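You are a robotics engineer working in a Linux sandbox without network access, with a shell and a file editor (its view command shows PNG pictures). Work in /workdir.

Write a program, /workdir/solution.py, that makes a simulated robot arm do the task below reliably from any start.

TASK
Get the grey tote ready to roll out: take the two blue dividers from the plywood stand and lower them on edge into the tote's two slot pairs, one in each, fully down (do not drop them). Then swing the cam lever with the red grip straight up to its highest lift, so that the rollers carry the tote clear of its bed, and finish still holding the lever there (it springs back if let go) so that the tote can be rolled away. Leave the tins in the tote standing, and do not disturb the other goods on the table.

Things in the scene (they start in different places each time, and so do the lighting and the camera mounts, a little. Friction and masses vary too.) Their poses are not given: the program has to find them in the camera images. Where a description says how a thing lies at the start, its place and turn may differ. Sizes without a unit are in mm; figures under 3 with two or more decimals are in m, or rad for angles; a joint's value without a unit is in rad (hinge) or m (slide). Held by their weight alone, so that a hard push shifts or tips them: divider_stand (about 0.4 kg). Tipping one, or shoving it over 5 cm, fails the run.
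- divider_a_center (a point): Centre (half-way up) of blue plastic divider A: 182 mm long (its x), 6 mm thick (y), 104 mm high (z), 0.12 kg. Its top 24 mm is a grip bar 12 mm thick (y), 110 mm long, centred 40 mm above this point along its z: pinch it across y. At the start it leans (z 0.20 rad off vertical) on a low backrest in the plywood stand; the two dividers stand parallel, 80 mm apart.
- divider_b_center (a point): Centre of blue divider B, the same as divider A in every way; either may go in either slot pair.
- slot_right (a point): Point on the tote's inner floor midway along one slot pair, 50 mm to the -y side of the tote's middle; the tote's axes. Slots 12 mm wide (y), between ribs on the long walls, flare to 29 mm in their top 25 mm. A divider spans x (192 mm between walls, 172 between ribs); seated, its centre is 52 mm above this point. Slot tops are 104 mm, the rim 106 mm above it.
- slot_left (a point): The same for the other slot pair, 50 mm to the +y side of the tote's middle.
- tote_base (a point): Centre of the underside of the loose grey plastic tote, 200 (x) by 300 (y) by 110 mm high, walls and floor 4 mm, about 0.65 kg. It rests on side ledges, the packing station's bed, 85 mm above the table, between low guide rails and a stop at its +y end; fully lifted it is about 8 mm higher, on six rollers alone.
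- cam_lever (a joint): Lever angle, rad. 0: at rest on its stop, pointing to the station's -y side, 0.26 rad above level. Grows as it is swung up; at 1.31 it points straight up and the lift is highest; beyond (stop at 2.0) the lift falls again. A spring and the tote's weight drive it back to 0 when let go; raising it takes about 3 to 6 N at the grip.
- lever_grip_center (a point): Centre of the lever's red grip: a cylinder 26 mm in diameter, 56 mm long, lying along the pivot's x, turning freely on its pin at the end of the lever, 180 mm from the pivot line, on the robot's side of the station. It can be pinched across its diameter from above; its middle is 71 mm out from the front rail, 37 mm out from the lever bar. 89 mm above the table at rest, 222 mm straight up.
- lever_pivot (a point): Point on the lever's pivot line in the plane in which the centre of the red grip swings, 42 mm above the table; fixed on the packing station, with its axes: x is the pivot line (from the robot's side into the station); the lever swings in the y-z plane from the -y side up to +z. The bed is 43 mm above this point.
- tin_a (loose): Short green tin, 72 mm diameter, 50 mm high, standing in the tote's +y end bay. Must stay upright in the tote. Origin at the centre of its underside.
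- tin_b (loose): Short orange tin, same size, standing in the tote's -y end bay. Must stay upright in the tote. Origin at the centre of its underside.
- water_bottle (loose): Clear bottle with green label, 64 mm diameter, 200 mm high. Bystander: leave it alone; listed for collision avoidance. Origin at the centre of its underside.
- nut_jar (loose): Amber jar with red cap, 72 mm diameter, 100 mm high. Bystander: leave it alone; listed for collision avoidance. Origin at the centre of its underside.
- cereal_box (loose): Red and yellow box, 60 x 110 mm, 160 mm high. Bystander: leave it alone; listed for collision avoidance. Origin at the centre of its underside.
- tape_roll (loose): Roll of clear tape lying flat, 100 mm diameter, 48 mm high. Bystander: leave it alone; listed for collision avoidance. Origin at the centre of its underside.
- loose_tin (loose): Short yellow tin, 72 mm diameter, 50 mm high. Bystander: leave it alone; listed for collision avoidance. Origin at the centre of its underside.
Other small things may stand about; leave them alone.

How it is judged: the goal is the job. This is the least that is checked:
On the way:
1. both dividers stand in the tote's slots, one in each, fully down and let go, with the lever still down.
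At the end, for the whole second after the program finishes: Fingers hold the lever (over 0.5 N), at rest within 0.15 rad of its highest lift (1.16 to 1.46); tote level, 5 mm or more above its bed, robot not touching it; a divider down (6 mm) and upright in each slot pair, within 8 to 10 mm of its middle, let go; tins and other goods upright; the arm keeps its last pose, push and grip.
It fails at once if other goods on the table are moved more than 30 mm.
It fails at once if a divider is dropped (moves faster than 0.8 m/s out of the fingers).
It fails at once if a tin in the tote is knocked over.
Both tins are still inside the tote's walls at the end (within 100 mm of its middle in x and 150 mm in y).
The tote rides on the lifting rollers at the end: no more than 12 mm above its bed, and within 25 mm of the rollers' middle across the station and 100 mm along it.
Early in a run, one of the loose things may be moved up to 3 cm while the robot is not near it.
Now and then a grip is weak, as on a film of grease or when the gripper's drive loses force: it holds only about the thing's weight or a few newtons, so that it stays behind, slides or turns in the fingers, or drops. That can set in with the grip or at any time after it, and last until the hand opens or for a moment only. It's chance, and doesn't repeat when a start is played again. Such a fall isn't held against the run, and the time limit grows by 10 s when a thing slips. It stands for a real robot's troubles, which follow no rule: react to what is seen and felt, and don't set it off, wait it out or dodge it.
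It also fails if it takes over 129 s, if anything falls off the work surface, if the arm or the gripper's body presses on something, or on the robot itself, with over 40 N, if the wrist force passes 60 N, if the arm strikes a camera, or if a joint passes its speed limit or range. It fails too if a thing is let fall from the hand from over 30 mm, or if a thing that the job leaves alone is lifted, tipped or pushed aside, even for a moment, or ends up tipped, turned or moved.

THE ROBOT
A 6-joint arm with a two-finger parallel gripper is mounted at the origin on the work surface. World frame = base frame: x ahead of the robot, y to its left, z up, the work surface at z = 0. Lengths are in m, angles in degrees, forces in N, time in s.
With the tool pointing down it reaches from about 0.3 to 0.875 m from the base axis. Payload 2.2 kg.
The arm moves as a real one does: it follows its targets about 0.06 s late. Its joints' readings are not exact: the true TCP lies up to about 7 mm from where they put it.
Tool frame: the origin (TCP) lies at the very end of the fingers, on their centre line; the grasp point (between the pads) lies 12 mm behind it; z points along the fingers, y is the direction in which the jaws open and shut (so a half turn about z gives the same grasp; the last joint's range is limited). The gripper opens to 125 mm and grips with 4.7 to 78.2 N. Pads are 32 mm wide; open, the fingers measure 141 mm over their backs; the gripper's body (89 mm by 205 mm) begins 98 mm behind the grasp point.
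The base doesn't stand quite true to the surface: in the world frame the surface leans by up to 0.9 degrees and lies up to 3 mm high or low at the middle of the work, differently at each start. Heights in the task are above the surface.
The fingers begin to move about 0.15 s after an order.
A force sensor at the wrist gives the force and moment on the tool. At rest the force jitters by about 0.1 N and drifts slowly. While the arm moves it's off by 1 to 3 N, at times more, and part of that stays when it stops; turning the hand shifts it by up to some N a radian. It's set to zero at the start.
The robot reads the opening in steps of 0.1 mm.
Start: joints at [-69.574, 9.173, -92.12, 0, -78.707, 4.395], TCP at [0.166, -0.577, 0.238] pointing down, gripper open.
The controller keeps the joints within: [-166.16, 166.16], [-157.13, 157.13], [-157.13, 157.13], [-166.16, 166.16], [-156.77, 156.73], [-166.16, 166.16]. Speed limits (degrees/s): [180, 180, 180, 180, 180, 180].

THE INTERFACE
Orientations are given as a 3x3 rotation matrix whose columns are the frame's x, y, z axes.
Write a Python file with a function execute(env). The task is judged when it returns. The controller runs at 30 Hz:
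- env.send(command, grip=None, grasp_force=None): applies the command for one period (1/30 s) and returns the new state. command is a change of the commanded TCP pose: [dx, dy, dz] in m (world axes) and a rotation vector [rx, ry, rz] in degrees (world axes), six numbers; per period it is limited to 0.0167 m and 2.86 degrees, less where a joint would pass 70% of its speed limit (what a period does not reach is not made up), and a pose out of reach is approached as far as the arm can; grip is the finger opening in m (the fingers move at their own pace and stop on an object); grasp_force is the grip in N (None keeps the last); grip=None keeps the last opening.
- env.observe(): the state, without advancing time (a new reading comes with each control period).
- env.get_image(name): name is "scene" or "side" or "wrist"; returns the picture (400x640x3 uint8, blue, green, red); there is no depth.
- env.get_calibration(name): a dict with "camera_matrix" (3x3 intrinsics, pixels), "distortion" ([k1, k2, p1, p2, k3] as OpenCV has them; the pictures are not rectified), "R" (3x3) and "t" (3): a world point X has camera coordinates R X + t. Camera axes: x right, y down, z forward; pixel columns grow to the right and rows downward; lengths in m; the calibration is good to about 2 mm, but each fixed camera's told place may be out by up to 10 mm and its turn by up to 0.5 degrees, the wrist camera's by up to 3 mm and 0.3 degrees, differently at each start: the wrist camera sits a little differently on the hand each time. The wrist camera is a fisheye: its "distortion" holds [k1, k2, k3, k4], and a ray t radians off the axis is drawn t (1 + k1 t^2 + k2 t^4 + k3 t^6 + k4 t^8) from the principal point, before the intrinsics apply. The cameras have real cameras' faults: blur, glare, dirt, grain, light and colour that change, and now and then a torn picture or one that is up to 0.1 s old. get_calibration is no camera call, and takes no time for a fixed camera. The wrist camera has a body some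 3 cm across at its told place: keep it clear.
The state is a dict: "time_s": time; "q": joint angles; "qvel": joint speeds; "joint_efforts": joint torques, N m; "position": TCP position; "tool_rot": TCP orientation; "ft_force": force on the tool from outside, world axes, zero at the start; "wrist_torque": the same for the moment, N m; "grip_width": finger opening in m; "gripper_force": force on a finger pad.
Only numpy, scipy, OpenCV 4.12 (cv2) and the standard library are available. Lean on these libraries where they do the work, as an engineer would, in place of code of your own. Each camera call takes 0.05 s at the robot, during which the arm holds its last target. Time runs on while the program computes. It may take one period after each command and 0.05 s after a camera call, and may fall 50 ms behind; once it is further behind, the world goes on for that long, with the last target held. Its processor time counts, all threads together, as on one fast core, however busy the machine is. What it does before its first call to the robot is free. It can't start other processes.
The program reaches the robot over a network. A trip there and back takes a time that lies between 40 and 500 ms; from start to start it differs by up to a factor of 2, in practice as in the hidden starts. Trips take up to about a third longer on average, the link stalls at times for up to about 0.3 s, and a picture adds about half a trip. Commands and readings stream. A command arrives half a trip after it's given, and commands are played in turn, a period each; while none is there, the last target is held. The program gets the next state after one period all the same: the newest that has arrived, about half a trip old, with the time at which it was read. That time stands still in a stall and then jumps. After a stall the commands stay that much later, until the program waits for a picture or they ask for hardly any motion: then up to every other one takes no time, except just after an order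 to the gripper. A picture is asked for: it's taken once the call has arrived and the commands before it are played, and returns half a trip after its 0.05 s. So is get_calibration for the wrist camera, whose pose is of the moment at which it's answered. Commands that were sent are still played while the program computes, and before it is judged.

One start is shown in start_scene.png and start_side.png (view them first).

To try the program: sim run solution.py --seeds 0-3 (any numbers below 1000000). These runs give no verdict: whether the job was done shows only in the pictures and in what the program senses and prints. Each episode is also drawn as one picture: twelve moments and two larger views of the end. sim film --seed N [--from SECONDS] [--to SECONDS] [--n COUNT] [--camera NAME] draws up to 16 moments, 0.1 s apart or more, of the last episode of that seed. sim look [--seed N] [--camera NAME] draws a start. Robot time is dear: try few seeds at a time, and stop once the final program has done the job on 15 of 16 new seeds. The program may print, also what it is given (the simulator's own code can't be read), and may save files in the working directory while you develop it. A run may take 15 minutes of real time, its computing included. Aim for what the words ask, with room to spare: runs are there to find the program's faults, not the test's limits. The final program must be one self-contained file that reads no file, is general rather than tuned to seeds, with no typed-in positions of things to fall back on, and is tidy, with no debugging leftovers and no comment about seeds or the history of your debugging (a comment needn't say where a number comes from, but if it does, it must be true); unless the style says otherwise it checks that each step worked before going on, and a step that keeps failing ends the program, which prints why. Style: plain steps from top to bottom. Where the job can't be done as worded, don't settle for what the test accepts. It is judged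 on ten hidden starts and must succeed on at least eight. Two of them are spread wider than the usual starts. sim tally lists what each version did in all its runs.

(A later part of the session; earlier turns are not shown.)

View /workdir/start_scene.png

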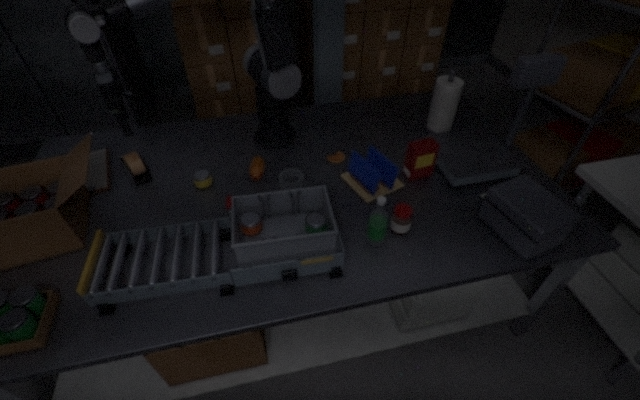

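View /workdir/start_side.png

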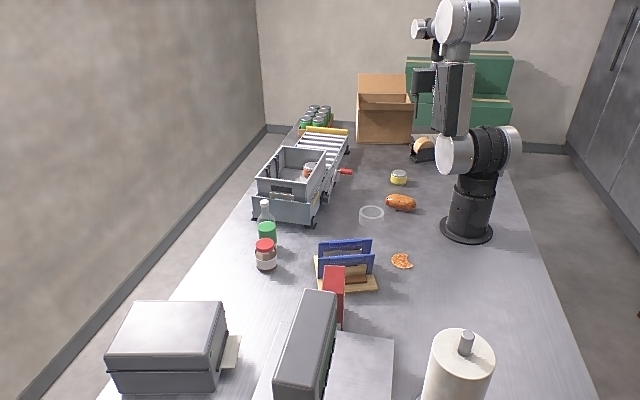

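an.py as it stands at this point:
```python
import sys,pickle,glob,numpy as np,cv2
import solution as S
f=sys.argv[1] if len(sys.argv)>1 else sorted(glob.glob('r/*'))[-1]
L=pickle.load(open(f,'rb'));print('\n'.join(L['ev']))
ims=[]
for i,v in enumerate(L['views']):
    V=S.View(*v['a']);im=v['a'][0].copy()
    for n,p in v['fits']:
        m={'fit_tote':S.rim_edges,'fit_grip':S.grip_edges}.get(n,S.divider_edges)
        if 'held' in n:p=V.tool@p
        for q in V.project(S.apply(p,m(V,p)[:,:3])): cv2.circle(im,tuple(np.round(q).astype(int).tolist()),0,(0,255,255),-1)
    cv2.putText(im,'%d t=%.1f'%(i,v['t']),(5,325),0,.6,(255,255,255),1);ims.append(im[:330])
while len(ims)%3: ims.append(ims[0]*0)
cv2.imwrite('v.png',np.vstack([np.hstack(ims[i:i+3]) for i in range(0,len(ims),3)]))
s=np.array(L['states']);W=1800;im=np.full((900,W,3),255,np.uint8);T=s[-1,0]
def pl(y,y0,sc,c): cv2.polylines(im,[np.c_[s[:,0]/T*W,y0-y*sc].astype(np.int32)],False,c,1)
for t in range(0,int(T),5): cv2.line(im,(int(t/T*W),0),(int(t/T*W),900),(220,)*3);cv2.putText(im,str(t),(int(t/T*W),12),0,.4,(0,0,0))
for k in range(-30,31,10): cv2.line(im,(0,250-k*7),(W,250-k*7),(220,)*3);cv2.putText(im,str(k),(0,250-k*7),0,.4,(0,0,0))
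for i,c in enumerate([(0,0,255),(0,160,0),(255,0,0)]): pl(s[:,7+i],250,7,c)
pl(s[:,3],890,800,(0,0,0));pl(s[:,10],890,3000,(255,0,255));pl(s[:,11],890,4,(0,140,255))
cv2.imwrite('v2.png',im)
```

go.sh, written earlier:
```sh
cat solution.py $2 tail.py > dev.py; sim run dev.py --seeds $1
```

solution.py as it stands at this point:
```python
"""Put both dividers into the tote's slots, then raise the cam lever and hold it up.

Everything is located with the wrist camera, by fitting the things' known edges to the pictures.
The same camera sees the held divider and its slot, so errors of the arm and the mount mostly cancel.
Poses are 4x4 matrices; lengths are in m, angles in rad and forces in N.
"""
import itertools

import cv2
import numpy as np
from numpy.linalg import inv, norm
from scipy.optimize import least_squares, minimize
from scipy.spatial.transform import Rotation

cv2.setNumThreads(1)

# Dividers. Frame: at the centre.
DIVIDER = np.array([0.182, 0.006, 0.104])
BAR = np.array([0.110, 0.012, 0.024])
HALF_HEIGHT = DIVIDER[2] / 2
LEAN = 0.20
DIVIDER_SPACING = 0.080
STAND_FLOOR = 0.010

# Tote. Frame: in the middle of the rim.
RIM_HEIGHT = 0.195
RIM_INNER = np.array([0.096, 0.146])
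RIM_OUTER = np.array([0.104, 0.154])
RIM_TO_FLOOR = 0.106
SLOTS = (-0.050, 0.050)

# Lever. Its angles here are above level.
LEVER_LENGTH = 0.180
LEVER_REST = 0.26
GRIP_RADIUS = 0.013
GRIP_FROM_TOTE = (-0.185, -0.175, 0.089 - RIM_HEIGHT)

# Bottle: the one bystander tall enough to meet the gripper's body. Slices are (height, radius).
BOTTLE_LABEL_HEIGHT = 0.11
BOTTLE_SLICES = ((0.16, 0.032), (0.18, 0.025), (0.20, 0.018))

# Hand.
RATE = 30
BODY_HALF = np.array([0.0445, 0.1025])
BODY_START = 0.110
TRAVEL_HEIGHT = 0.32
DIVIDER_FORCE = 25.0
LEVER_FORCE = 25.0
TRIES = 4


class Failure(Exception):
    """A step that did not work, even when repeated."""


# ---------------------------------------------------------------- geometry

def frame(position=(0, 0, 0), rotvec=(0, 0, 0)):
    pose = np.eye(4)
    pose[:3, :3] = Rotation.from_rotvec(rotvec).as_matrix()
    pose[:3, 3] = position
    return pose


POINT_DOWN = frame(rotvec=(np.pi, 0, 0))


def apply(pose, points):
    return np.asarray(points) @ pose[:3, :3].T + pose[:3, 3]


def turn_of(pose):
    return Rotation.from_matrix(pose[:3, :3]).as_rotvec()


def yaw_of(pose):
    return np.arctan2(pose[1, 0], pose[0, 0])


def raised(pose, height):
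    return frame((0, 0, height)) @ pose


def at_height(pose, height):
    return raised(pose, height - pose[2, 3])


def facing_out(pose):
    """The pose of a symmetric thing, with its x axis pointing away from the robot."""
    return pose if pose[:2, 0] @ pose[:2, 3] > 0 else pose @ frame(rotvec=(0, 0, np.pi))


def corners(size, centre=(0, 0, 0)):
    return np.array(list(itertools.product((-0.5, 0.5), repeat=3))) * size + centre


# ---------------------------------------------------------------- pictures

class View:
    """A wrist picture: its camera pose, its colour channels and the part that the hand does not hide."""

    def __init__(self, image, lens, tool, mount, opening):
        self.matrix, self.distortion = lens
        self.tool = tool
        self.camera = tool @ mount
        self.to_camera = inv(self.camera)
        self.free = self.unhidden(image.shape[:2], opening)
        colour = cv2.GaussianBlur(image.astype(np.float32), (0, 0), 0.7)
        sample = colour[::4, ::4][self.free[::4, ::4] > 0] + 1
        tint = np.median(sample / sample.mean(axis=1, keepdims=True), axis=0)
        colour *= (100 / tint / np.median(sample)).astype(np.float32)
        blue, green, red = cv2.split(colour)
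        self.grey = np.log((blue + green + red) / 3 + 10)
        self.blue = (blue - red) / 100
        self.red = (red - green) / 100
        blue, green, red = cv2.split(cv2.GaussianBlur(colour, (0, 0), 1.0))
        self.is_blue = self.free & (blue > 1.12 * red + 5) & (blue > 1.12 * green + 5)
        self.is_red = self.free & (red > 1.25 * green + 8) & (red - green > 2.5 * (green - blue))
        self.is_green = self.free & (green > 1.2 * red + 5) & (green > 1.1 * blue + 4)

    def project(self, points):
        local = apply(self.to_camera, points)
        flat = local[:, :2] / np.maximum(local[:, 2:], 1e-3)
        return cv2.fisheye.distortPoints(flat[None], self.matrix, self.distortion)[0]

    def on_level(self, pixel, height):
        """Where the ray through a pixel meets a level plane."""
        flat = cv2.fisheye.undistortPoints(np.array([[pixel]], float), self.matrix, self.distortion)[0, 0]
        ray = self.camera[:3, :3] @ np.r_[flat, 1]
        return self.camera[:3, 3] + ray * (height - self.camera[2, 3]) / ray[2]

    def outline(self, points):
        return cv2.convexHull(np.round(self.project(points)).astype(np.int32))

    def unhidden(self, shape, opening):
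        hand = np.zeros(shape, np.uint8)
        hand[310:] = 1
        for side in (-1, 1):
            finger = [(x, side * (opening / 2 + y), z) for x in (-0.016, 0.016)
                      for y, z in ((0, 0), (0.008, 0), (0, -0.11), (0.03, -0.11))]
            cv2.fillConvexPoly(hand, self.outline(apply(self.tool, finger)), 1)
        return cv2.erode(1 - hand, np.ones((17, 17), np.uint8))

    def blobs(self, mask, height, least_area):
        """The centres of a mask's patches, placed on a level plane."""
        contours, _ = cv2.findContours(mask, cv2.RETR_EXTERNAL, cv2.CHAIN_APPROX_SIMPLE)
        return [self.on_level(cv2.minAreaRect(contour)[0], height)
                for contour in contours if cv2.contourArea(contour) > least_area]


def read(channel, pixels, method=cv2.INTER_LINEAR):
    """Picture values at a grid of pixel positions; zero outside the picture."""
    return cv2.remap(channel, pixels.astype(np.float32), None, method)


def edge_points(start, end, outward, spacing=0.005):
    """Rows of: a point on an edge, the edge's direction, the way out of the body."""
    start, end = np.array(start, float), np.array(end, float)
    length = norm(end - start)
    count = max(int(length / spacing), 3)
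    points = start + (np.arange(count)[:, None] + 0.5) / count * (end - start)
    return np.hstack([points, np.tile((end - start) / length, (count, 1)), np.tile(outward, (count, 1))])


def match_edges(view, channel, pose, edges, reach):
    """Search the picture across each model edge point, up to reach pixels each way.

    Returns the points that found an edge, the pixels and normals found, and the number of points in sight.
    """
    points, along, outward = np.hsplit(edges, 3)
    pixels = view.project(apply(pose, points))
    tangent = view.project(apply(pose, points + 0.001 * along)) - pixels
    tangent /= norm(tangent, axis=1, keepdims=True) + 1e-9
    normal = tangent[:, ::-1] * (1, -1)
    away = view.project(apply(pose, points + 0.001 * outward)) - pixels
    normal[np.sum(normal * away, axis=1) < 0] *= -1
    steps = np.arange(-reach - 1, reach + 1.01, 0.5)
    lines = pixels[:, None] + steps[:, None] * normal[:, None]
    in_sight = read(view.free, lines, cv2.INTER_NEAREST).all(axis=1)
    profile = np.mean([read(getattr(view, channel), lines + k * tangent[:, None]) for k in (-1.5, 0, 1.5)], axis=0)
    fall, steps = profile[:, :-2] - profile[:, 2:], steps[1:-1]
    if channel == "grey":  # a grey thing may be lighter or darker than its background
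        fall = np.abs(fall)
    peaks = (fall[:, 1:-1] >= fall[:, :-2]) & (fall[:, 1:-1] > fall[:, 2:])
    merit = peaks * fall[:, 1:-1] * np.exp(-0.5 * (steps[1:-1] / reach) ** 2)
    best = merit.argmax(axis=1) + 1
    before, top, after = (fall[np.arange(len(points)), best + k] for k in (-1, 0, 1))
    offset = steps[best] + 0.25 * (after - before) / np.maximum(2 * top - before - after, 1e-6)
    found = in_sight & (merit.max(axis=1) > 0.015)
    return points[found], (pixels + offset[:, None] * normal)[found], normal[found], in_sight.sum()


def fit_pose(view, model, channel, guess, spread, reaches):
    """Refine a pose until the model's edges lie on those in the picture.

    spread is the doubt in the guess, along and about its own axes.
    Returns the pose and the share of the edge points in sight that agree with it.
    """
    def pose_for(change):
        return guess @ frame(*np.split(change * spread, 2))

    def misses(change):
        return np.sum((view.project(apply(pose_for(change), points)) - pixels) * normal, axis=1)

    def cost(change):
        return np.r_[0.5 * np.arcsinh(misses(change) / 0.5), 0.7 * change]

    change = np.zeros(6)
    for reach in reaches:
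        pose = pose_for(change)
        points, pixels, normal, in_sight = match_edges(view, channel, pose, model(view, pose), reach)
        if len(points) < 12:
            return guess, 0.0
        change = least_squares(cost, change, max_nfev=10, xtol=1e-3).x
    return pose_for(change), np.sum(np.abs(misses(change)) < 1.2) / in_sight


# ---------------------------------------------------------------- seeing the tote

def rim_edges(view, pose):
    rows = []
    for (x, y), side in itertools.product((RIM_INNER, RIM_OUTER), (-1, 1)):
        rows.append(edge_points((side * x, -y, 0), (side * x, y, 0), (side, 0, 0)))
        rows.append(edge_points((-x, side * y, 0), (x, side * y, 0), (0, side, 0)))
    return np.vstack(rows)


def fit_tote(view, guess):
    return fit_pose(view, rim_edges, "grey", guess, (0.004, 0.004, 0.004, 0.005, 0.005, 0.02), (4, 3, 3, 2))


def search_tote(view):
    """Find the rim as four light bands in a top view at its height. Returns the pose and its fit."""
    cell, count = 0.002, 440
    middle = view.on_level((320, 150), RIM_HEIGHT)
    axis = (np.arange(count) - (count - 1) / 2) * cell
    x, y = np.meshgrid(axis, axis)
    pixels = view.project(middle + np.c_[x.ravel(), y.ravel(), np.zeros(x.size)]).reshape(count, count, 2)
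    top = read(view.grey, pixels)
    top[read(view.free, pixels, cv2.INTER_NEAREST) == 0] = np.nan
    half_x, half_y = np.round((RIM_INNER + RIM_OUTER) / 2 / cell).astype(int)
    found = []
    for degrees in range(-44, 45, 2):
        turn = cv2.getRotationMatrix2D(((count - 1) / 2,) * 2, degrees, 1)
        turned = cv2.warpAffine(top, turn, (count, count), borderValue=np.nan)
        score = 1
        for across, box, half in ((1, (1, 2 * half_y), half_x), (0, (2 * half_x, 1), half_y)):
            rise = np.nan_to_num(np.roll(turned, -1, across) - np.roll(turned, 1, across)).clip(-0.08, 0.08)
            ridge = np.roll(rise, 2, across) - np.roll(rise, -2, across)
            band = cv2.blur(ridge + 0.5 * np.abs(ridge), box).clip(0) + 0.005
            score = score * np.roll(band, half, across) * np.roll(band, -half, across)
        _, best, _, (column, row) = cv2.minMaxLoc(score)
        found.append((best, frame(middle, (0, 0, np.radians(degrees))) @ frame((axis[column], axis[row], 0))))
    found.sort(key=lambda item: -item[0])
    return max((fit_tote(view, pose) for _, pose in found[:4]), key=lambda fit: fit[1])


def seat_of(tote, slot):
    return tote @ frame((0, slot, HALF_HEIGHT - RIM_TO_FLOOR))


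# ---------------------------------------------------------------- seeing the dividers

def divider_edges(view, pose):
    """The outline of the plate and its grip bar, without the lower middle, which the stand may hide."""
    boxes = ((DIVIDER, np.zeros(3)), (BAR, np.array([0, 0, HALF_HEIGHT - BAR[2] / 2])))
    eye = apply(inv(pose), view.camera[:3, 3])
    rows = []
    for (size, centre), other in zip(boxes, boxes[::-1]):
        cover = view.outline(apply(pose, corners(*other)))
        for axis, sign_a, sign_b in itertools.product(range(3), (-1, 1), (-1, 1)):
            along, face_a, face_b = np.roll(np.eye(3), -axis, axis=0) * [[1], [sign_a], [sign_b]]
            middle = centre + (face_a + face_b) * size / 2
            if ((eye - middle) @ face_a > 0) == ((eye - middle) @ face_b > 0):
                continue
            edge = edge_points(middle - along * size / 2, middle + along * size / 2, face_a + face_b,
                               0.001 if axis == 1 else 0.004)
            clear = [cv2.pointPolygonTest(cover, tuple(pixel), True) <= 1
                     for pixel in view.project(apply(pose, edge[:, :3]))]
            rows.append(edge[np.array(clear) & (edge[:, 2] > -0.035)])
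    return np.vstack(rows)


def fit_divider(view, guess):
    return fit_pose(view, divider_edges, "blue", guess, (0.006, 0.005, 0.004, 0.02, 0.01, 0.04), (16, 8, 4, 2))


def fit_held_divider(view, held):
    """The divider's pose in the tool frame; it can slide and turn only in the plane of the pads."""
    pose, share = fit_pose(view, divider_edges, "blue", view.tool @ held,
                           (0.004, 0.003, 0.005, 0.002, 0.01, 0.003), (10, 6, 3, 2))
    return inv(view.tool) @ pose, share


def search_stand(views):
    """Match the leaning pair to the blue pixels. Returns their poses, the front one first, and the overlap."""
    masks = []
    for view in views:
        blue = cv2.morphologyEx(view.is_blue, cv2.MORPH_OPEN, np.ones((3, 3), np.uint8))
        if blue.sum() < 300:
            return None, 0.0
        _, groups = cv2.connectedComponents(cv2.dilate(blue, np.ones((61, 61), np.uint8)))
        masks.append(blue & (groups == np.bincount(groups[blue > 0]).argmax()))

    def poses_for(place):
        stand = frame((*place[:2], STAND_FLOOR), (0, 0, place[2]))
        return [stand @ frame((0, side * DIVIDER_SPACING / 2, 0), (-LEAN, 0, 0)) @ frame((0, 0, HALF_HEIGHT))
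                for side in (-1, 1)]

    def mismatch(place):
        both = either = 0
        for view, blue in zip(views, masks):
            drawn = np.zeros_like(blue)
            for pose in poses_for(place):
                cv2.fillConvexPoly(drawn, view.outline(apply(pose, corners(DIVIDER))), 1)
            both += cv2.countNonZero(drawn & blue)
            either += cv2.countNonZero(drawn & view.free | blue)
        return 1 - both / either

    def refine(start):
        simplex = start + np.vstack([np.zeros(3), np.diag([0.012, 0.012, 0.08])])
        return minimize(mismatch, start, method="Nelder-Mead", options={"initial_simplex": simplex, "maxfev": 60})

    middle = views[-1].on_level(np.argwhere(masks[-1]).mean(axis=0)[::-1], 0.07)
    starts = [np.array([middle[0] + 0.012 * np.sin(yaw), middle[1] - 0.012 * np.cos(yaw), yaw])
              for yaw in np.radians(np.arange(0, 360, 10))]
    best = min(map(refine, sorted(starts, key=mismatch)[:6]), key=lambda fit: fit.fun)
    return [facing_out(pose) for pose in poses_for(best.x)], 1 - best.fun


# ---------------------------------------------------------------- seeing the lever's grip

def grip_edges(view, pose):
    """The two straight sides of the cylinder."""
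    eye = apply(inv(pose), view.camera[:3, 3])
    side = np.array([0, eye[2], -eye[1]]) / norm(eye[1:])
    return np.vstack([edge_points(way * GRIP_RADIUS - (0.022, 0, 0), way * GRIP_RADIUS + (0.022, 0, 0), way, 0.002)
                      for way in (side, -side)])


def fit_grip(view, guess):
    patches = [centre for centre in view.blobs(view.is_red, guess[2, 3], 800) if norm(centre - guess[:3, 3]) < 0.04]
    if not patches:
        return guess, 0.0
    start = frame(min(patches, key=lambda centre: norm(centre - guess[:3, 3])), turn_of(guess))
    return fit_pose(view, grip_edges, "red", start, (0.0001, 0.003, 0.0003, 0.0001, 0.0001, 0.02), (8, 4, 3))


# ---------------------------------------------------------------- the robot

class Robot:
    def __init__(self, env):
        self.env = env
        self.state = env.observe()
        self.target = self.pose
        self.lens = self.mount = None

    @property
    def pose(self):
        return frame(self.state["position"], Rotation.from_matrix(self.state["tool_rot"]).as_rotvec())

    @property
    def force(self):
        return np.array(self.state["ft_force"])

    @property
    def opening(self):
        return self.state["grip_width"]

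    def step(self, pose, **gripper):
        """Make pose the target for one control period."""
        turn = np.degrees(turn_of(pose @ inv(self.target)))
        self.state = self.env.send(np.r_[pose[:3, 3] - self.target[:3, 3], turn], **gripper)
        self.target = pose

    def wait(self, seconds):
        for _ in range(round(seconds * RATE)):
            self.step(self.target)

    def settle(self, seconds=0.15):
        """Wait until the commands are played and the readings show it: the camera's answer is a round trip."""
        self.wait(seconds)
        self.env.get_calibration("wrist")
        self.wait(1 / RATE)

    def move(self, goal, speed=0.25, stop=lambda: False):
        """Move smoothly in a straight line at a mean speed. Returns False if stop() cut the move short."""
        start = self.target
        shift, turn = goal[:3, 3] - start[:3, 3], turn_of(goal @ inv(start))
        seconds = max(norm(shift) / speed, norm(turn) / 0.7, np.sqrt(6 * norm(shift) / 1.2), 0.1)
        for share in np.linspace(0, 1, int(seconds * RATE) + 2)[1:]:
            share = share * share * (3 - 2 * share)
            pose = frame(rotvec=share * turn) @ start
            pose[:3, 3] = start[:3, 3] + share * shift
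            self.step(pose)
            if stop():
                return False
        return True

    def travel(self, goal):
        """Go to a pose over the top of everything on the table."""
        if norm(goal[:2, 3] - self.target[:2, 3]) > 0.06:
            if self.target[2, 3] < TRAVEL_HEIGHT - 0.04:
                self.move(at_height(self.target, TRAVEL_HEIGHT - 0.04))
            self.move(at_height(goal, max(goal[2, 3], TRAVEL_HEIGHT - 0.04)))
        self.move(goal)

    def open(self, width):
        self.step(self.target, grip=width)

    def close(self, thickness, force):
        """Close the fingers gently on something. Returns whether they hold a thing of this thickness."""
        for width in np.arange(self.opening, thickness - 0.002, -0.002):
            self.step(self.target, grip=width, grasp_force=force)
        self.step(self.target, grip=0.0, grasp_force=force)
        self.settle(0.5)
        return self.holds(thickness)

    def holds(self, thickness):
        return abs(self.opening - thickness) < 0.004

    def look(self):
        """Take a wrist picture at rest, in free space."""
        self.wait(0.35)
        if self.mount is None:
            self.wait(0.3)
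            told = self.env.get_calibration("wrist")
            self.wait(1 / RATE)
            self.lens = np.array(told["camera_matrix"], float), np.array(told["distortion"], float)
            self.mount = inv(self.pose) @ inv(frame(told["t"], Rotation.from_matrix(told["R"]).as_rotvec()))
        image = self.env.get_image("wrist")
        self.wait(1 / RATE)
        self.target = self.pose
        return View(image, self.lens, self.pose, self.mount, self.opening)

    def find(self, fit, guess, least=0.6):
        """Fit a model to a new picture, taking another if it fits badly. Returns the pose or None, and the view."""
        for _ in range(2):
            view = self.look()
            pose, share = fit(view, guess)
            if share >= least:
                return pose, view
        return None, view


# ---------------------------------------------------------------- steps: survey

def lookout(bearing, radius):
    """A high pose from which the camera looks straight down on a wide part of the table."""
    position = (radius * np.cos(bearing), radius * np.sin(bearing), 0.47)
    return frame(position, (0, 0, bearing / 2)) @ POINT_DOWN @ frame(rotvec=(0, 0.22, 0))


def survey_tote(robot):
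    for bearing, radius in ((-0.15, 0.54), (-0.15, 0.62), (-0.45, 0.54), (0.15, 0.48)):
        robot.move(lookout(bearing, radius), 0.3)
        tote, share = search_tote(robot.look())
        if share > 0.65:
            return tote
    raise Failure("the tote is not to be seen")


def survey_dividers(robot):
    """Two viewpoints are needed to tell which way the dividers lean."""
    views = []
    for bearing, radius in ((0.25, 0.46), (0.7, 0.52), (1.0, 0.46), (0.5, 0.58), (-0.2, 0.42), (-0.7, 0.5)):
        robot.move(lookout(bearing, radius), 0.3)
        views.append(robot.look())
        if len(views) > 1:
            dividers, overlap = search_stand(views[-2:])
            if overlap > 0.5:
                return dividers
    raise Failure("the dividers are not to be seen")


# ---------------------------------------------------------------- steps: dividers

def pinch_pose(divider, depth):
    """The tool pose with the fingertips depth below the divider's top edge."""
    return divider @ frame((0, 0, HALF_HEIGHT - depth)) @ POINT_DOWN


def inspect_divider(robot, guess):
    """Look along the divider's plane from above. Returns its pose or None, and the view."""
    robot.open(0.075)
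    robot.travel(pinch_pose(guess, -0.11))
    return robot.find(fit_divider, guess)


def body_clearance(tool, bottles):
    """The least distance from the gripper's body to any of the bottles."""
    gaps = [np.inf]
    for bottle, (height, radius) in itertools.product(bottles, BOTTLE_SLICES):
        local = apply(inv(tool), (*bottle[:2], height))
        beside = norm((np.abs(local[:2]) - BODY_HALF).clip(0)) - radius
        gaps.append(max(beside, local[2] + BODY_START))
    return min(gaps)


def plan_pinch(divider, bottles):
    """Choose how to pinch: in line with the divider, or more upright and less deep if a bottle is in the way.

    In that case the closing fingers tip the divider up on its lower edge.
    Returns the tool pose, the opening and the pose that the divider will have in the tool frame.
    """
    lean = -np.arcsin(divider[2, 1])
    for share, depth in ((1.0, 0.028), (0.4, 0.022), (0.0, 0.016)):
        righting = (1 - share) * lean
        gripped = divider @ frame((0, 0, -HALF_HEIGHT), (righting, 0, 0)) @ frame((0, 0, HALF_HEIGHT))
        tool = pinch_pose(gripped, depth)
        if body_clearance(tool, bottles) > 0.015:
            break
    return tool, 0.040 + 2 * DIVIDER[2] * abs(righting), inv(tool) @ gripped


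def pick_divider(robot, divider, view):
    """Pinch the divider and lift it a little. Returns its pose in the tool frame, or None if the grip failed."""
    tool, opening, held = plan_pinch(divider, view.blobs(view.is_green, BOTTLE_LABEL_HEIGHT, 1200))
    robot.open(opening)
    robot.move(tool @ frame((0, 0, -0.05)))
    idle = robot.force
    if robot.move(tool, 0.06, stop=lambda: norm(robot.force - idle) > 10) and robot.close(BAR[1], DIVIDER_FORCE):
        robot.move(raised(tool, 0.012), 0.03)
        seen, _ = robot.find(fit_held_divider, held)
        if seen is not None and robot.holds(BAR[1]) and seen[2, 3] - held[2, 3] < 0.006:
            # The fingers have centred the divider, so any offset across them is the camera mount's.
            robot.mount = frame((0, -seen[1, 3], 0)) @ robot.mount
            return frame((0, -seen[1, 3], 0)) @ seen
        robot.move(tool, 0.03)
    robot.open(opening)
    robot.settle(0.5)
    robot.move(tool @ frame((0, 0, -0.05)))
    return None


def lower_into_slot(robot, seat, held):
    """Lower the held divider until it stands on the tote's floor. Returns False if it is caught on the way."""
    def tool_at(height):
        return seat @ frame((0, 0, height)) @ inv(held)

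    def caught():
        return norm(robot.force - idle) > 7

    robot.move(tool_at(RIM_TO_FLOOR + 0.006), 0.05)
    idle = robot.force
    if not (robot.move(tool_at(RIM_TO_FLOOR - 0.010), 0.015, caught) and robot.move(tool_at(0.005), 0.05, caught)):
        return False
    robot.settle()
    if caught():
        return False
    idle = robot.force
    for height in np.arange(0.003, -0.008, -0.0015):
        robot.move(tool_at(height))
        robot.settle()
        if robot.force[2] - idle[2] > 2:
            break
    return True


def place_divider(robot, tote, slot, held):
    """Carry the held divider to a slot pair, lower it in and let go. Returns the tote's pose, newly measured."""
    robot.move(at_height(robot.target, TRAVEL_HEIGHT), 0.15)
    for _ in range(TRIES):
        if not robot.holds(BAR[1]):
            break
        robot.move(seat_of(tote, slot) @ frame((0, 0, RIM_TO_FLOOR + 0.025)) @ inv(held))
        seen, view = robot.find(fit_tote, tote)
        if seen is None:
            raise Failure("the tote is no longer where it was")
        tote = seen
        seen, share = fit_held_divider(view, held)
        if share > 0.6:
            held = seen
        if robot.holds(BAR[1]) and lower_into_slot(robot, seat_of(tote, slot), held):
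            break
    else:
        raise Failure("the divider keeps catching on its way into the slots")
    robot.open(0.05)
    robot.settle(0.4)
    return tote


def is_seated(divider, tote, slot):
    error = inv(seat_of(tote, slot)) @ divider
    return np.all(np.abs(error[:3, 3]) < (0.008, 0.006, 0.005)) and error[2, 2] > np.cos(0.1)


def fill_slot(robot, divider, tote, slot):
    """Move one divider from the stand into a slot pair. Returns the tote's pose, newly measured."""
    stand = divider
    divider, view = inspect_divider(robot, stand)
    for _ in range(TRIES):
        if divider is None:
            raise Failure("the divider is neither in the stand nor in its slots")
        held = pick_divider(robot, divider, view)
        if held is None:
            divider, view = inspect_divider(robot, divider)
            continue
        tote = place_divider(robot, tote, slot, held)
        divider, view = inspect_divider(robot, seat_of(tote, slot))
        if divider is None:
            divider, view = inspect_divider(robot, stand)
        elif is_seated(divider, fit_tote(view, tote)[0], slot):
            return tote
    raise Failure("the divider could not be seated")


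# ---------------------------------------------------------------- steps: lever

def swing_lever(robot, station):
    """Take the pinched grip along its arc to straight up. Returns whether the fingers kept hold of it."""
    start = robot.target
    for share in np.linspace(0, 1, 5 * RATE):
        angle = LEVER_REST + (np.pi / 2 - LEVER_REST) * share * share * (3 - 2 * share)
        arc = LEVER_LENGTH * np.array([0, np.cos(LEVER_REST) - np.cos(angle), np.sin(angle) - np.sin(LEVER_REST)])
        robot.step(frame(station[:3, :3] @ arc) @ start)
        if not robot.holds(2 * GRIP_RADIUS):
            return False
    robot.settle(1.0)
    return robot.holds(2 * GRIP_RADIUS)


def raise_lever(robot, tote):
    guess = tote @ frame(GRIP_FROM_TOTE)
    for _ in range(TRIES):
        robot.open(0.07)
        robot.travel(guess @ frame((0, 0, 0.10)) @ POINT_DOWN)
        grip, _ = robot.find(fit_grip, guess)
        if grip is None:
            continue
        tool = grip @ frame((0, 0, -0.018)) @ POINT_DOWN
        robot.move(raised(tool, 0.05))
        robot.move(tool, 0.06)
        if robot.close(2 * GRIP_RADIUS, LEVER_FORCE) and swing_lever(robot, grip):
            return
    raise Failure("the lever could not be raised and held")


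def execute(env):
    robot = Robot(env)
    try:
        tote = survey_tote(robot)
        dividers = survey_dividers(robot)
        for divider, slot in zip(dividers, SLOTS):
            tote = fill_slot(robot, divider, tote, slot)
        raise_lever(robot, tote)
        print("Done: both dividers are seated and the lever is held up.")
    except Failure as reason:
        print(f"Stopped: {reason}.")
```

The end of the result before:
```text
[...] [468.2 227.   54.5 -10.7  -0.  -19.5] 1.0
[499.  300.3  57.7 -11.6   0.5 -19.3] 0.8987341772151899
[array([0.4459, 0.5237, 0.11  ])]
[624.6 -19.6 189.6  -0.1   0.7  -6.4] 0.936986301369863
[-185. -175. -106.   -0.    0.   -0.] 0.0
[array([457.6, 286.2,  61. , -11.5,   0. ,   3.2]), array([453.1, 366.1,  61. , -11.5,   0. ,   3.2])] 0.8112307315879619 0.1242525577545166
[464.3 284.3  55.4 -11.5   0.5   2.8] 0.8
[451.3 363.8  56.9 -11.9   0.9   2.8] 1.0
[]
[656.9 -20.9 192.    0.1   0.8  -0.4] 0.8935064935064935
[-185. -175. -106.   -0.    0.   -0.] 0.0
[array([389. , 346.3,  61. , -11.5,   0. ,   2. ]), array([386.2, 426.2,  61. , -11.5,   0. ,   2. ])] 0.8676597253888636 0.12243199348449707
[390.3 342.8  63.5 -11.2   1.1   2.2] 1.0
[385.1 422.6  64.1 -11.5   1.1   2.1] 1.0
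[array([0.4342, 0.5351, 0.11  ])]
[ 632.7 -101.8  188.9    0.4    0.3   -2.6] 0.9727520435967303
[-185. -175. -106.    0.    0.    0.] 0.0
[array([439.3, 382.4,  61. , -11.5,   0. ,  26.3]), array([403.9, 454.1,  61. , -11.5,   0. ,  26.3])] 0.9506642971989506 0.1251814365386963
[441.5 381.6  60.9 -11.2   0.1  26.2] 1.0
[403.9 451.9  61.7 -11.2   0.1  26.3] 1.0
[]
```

```bash
cd /workdir; sed -i 's/if overlap > 0.5:/if overlap > 0.4:/' solution.py; sh go.sh 0; python3 an.py
```

View /workdir/v.png

View /workdir/v2.png

```text
seed 0: ran (91.57 s, 1.42 s of it while the program computed)
  peaks (forces smoothed over 0.04 s; joint_speed as a share of its limit): {'wrist_N': 28.2, 'joint_speed': 0.28}
  printed:
    Stopped: the divider keeps catching on its way into the slots.
    r/21905211.pkl
seed 0 drawn, picture: /workdir/pics/film_7_0.png
1 run
  3.8 v0 fit_tote: 603.2 -72.7 190.6 0.3 0.2 -7.0 | 0.622
  3.8 v0 fit_tote: 603.2 -72.7 190.6 0.3 0.2 -7.0 | 0.619
  3.8 v0 fit_tote: 603.2 -72.7 190.6 0.3 0.2 -7.0 | 0.625
  3.8 v0 fit_tote: 603.2 -72.7 190.6 0.2 0.2 -7.0 | 0.621
  3.8 v0 search_tote: 603.2 -72.7 190.6 0.3 0.2 -7.0 | 0.625
  5.4 v1 fit_tote: 749.0 -82.0 190.4 -0.1 0.0 0.6 | 0.232
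  5.4 v1 fit_tote: 602.4 -73.4 191.3 -0.0 0.0 -7.0 | 0.597
  5.5 v1 fit_tote: 748.9 -81.7 190.6 -0.0 0.1 0.6 | 0.237
  5.5 v1 fit_tote: 561.9 -352.3 206.0 -0.2 0.2 -7.0 | 0.542
  5.5 v1 search_tote: 602.4 -73.4 191.3 -0.0 0.0 -7.0 | 0.597
  7.5 v2 fit_tote: 601.4 -70.8 192.4 0.3 0.1 -7.0 | 0.583
  7.5 v2 fit_tote: 601.5 -70.8 192.3 0.3 0.1 -7.1 | 0.577
  7.6 v2 fit_tote: 601.4 -70.8 192.4 0.3 0.1 -7.0 | 0.579
  7.6 v2 fit_tote: 592.4 -71.6 196.0 0.0 -0.5 -7.9 | 0.385
  7.6 v2 search_tote: 601.4 -70.8 192.4 0.3 0.1 -7.0 | 0.583
  9.8 v3 fit_tote: 605.4 -73.6 188.7 -0.1 0.5 -7.1 | 0.678
  9.8 v3 fit_tote: 603.1 -89.3 190.4 -0.5 0.8 -7.3 | 0.562
  9.9 v3 fit_tote: 598.3 -73.7 195.1 0.6 0.3 -4.4 | 0.405
  9.9 v3 fit_tote: 594.9 -85.6 207.8 -0.8 0.2 -7.7 | 0.512
  9.9 v3 search_tote: 605.4 -73.6 188.7 -0.1 0.5 -7.1 | 0.678
 13.2 v5 search_stand: 415.8 273.9 61.0 -11.5 0.0 4.3 | 409.8 353.6 61.0 -11.5 0.0 4.3 | 0.675
 15.2 v6 fit_divider: 415.4 270.9 59.6 -10.2 0.8 7.1 | 0.993
 15.2 v6 body_clearance: inf
 15.2 v6 plan_pinch: 415.2 275.1 83.2 169.8 0.8 7.1 | 0.040 | 0.0 0.0 24.0 180.0 0.0 0.0
 19.4 v7 fit_held_divider: -0.9 0.2 27.2 -180.0 -0.4 -0.1 | 0.607
 19.4 v7 pick_divider: -0.9 0.0 27.2 -180.0 -0.4 -0.1
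 23.5 v8 fit_tote: 602.9 -73.1 193.2 -0.0 0.5 -7.1 | 0.695
 23.6 v8 fit_held_divider: -1.3 -0.6 35.3 -180.0 -0.6 -0.1 | 0.607
 32.2 v8 lower_into_slot: True
 34.7 v9 fit_divider: 600.6 -125.9 136.4 0.3 0.8 -6.9 | 0.872
 34.7 v9 fit_tote: 603.1 -72.7 193.2 -0.1 0.4 -7.0 | 0.674
 34.7 v9 is_seated: True
 38.4 v10 fit_divider: 410.6 351.9 66.7 -10.4 0.6 7.2 | 0.806
 38.4 v10 body_clearance: inf
 38.4 v10 plan_pinch: 410.3 356.2 90.3 169.6 0.6 7.2 | 0.040 | 0.0 0.0 24.0 180.0 0.0 -0.0
 42.5 v11 fit_held_divider: -0.7 0.0 37.4 -180.0 -0.6 -0.2 | 0.500
 43.4 v12 fit_held_divider: -1.2 0.0 36.0 -180.0 -0.4 -0.1 | 0.516
 45.2 v12 pick_divider: None
 46.7 v13 fit_divider: 415.5 353.0 62.9 -9.5 1.2 7.2 | 0.907
 46.7 v13 body_clearance: inf
 46.7 v13 plan_pinch: 415.4 356.9 86.6 170.5 1.2 7.2 | 0.040 | -0.0 0.0 24.0 -180.0 0.0 0.0
 51.0 v14 fit_held_divider: -1.1 -0.2 33.0 -180.0 -0.1 -0.1 | 0.607
 52.8 v14 pick_divider: None
 54.4 v15 fit_divider: 414.3 354.2 57.4 -8.3 1.4 7.3 | 0.883
 54.4 v15 body_clearance: inf
 54.4 v15 plan_pinch: 414.4 357.7 81.1 171.7 1.4 7.3 | 0.040 | 0.0 0.0 24.0 -180.0 0.0 0.0
 58.5 v16 fit_held_divider: -1.2 -0.9 32.1 -180.0 -0.2 -0.1 | 0.617
 60.3 v16 pick_divider: None
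 61.9 v17 fit_divider: 412.8 357.9 56.5 -6.8 1.3 7.4 | 0.937
 61.9 v17 body_clearance: inf
 61.9 v17 plan_pinch: 413.0 360.8 80.3 173.2 1.3 7.4 | 0.040 | -0.0 0.0 24.0 -180.0 0.0 0.0
 66.2 v18 fit_held_divider: -0.1 -0.8 29.2 -180.0 -0.2 -0.1 | 0.656
 66.2 v18 pick_divider: -0.1 0.0 29.2 -180.0 -0.2 -0.1
 70.3 v19 fit_tote: 604.8 -73.9 191.8 0.1 0.5 -7.1 | 0.891
 70.3 v19 fit_held_divider: -1.0 -0.4 34.3 -179.9 -0.6 -0.2 | 0.645
 73.5 v19 lower_into_slot: False
 75.1 v20 fit_tote: 603.9 -73.2 189.8 -0.0 -0.1 -7.6 | 0.790
 75.1 v20 fit_held_divider: 1.8 -0.0 32.8 -179.9 -0.7 -0.1 | 0.339
 79.2 v20 lower_into_slot: False
 80.8 v21 fit_tote: 604.4 -73.0 189.8 -0.1 -0.4 -7.5 | 0.756
 80.8 v21 fit_held_divider: 1.7 -0.1 33.1 -179.9 -0.8 -0.1 | 0.355
 84.6 v21 lower_into_slot: False
 86.1 v22 fit_tote: 604.6 -73.0 190.3 -0.2 -0.5 -7.5 | 0.746
 86.1 v22 fit_held_divider: 1.5 0.0 31.9 -179.9 -0.6 -0.1 | 0.339
 90.0 v22 lower_into_slot: False
```

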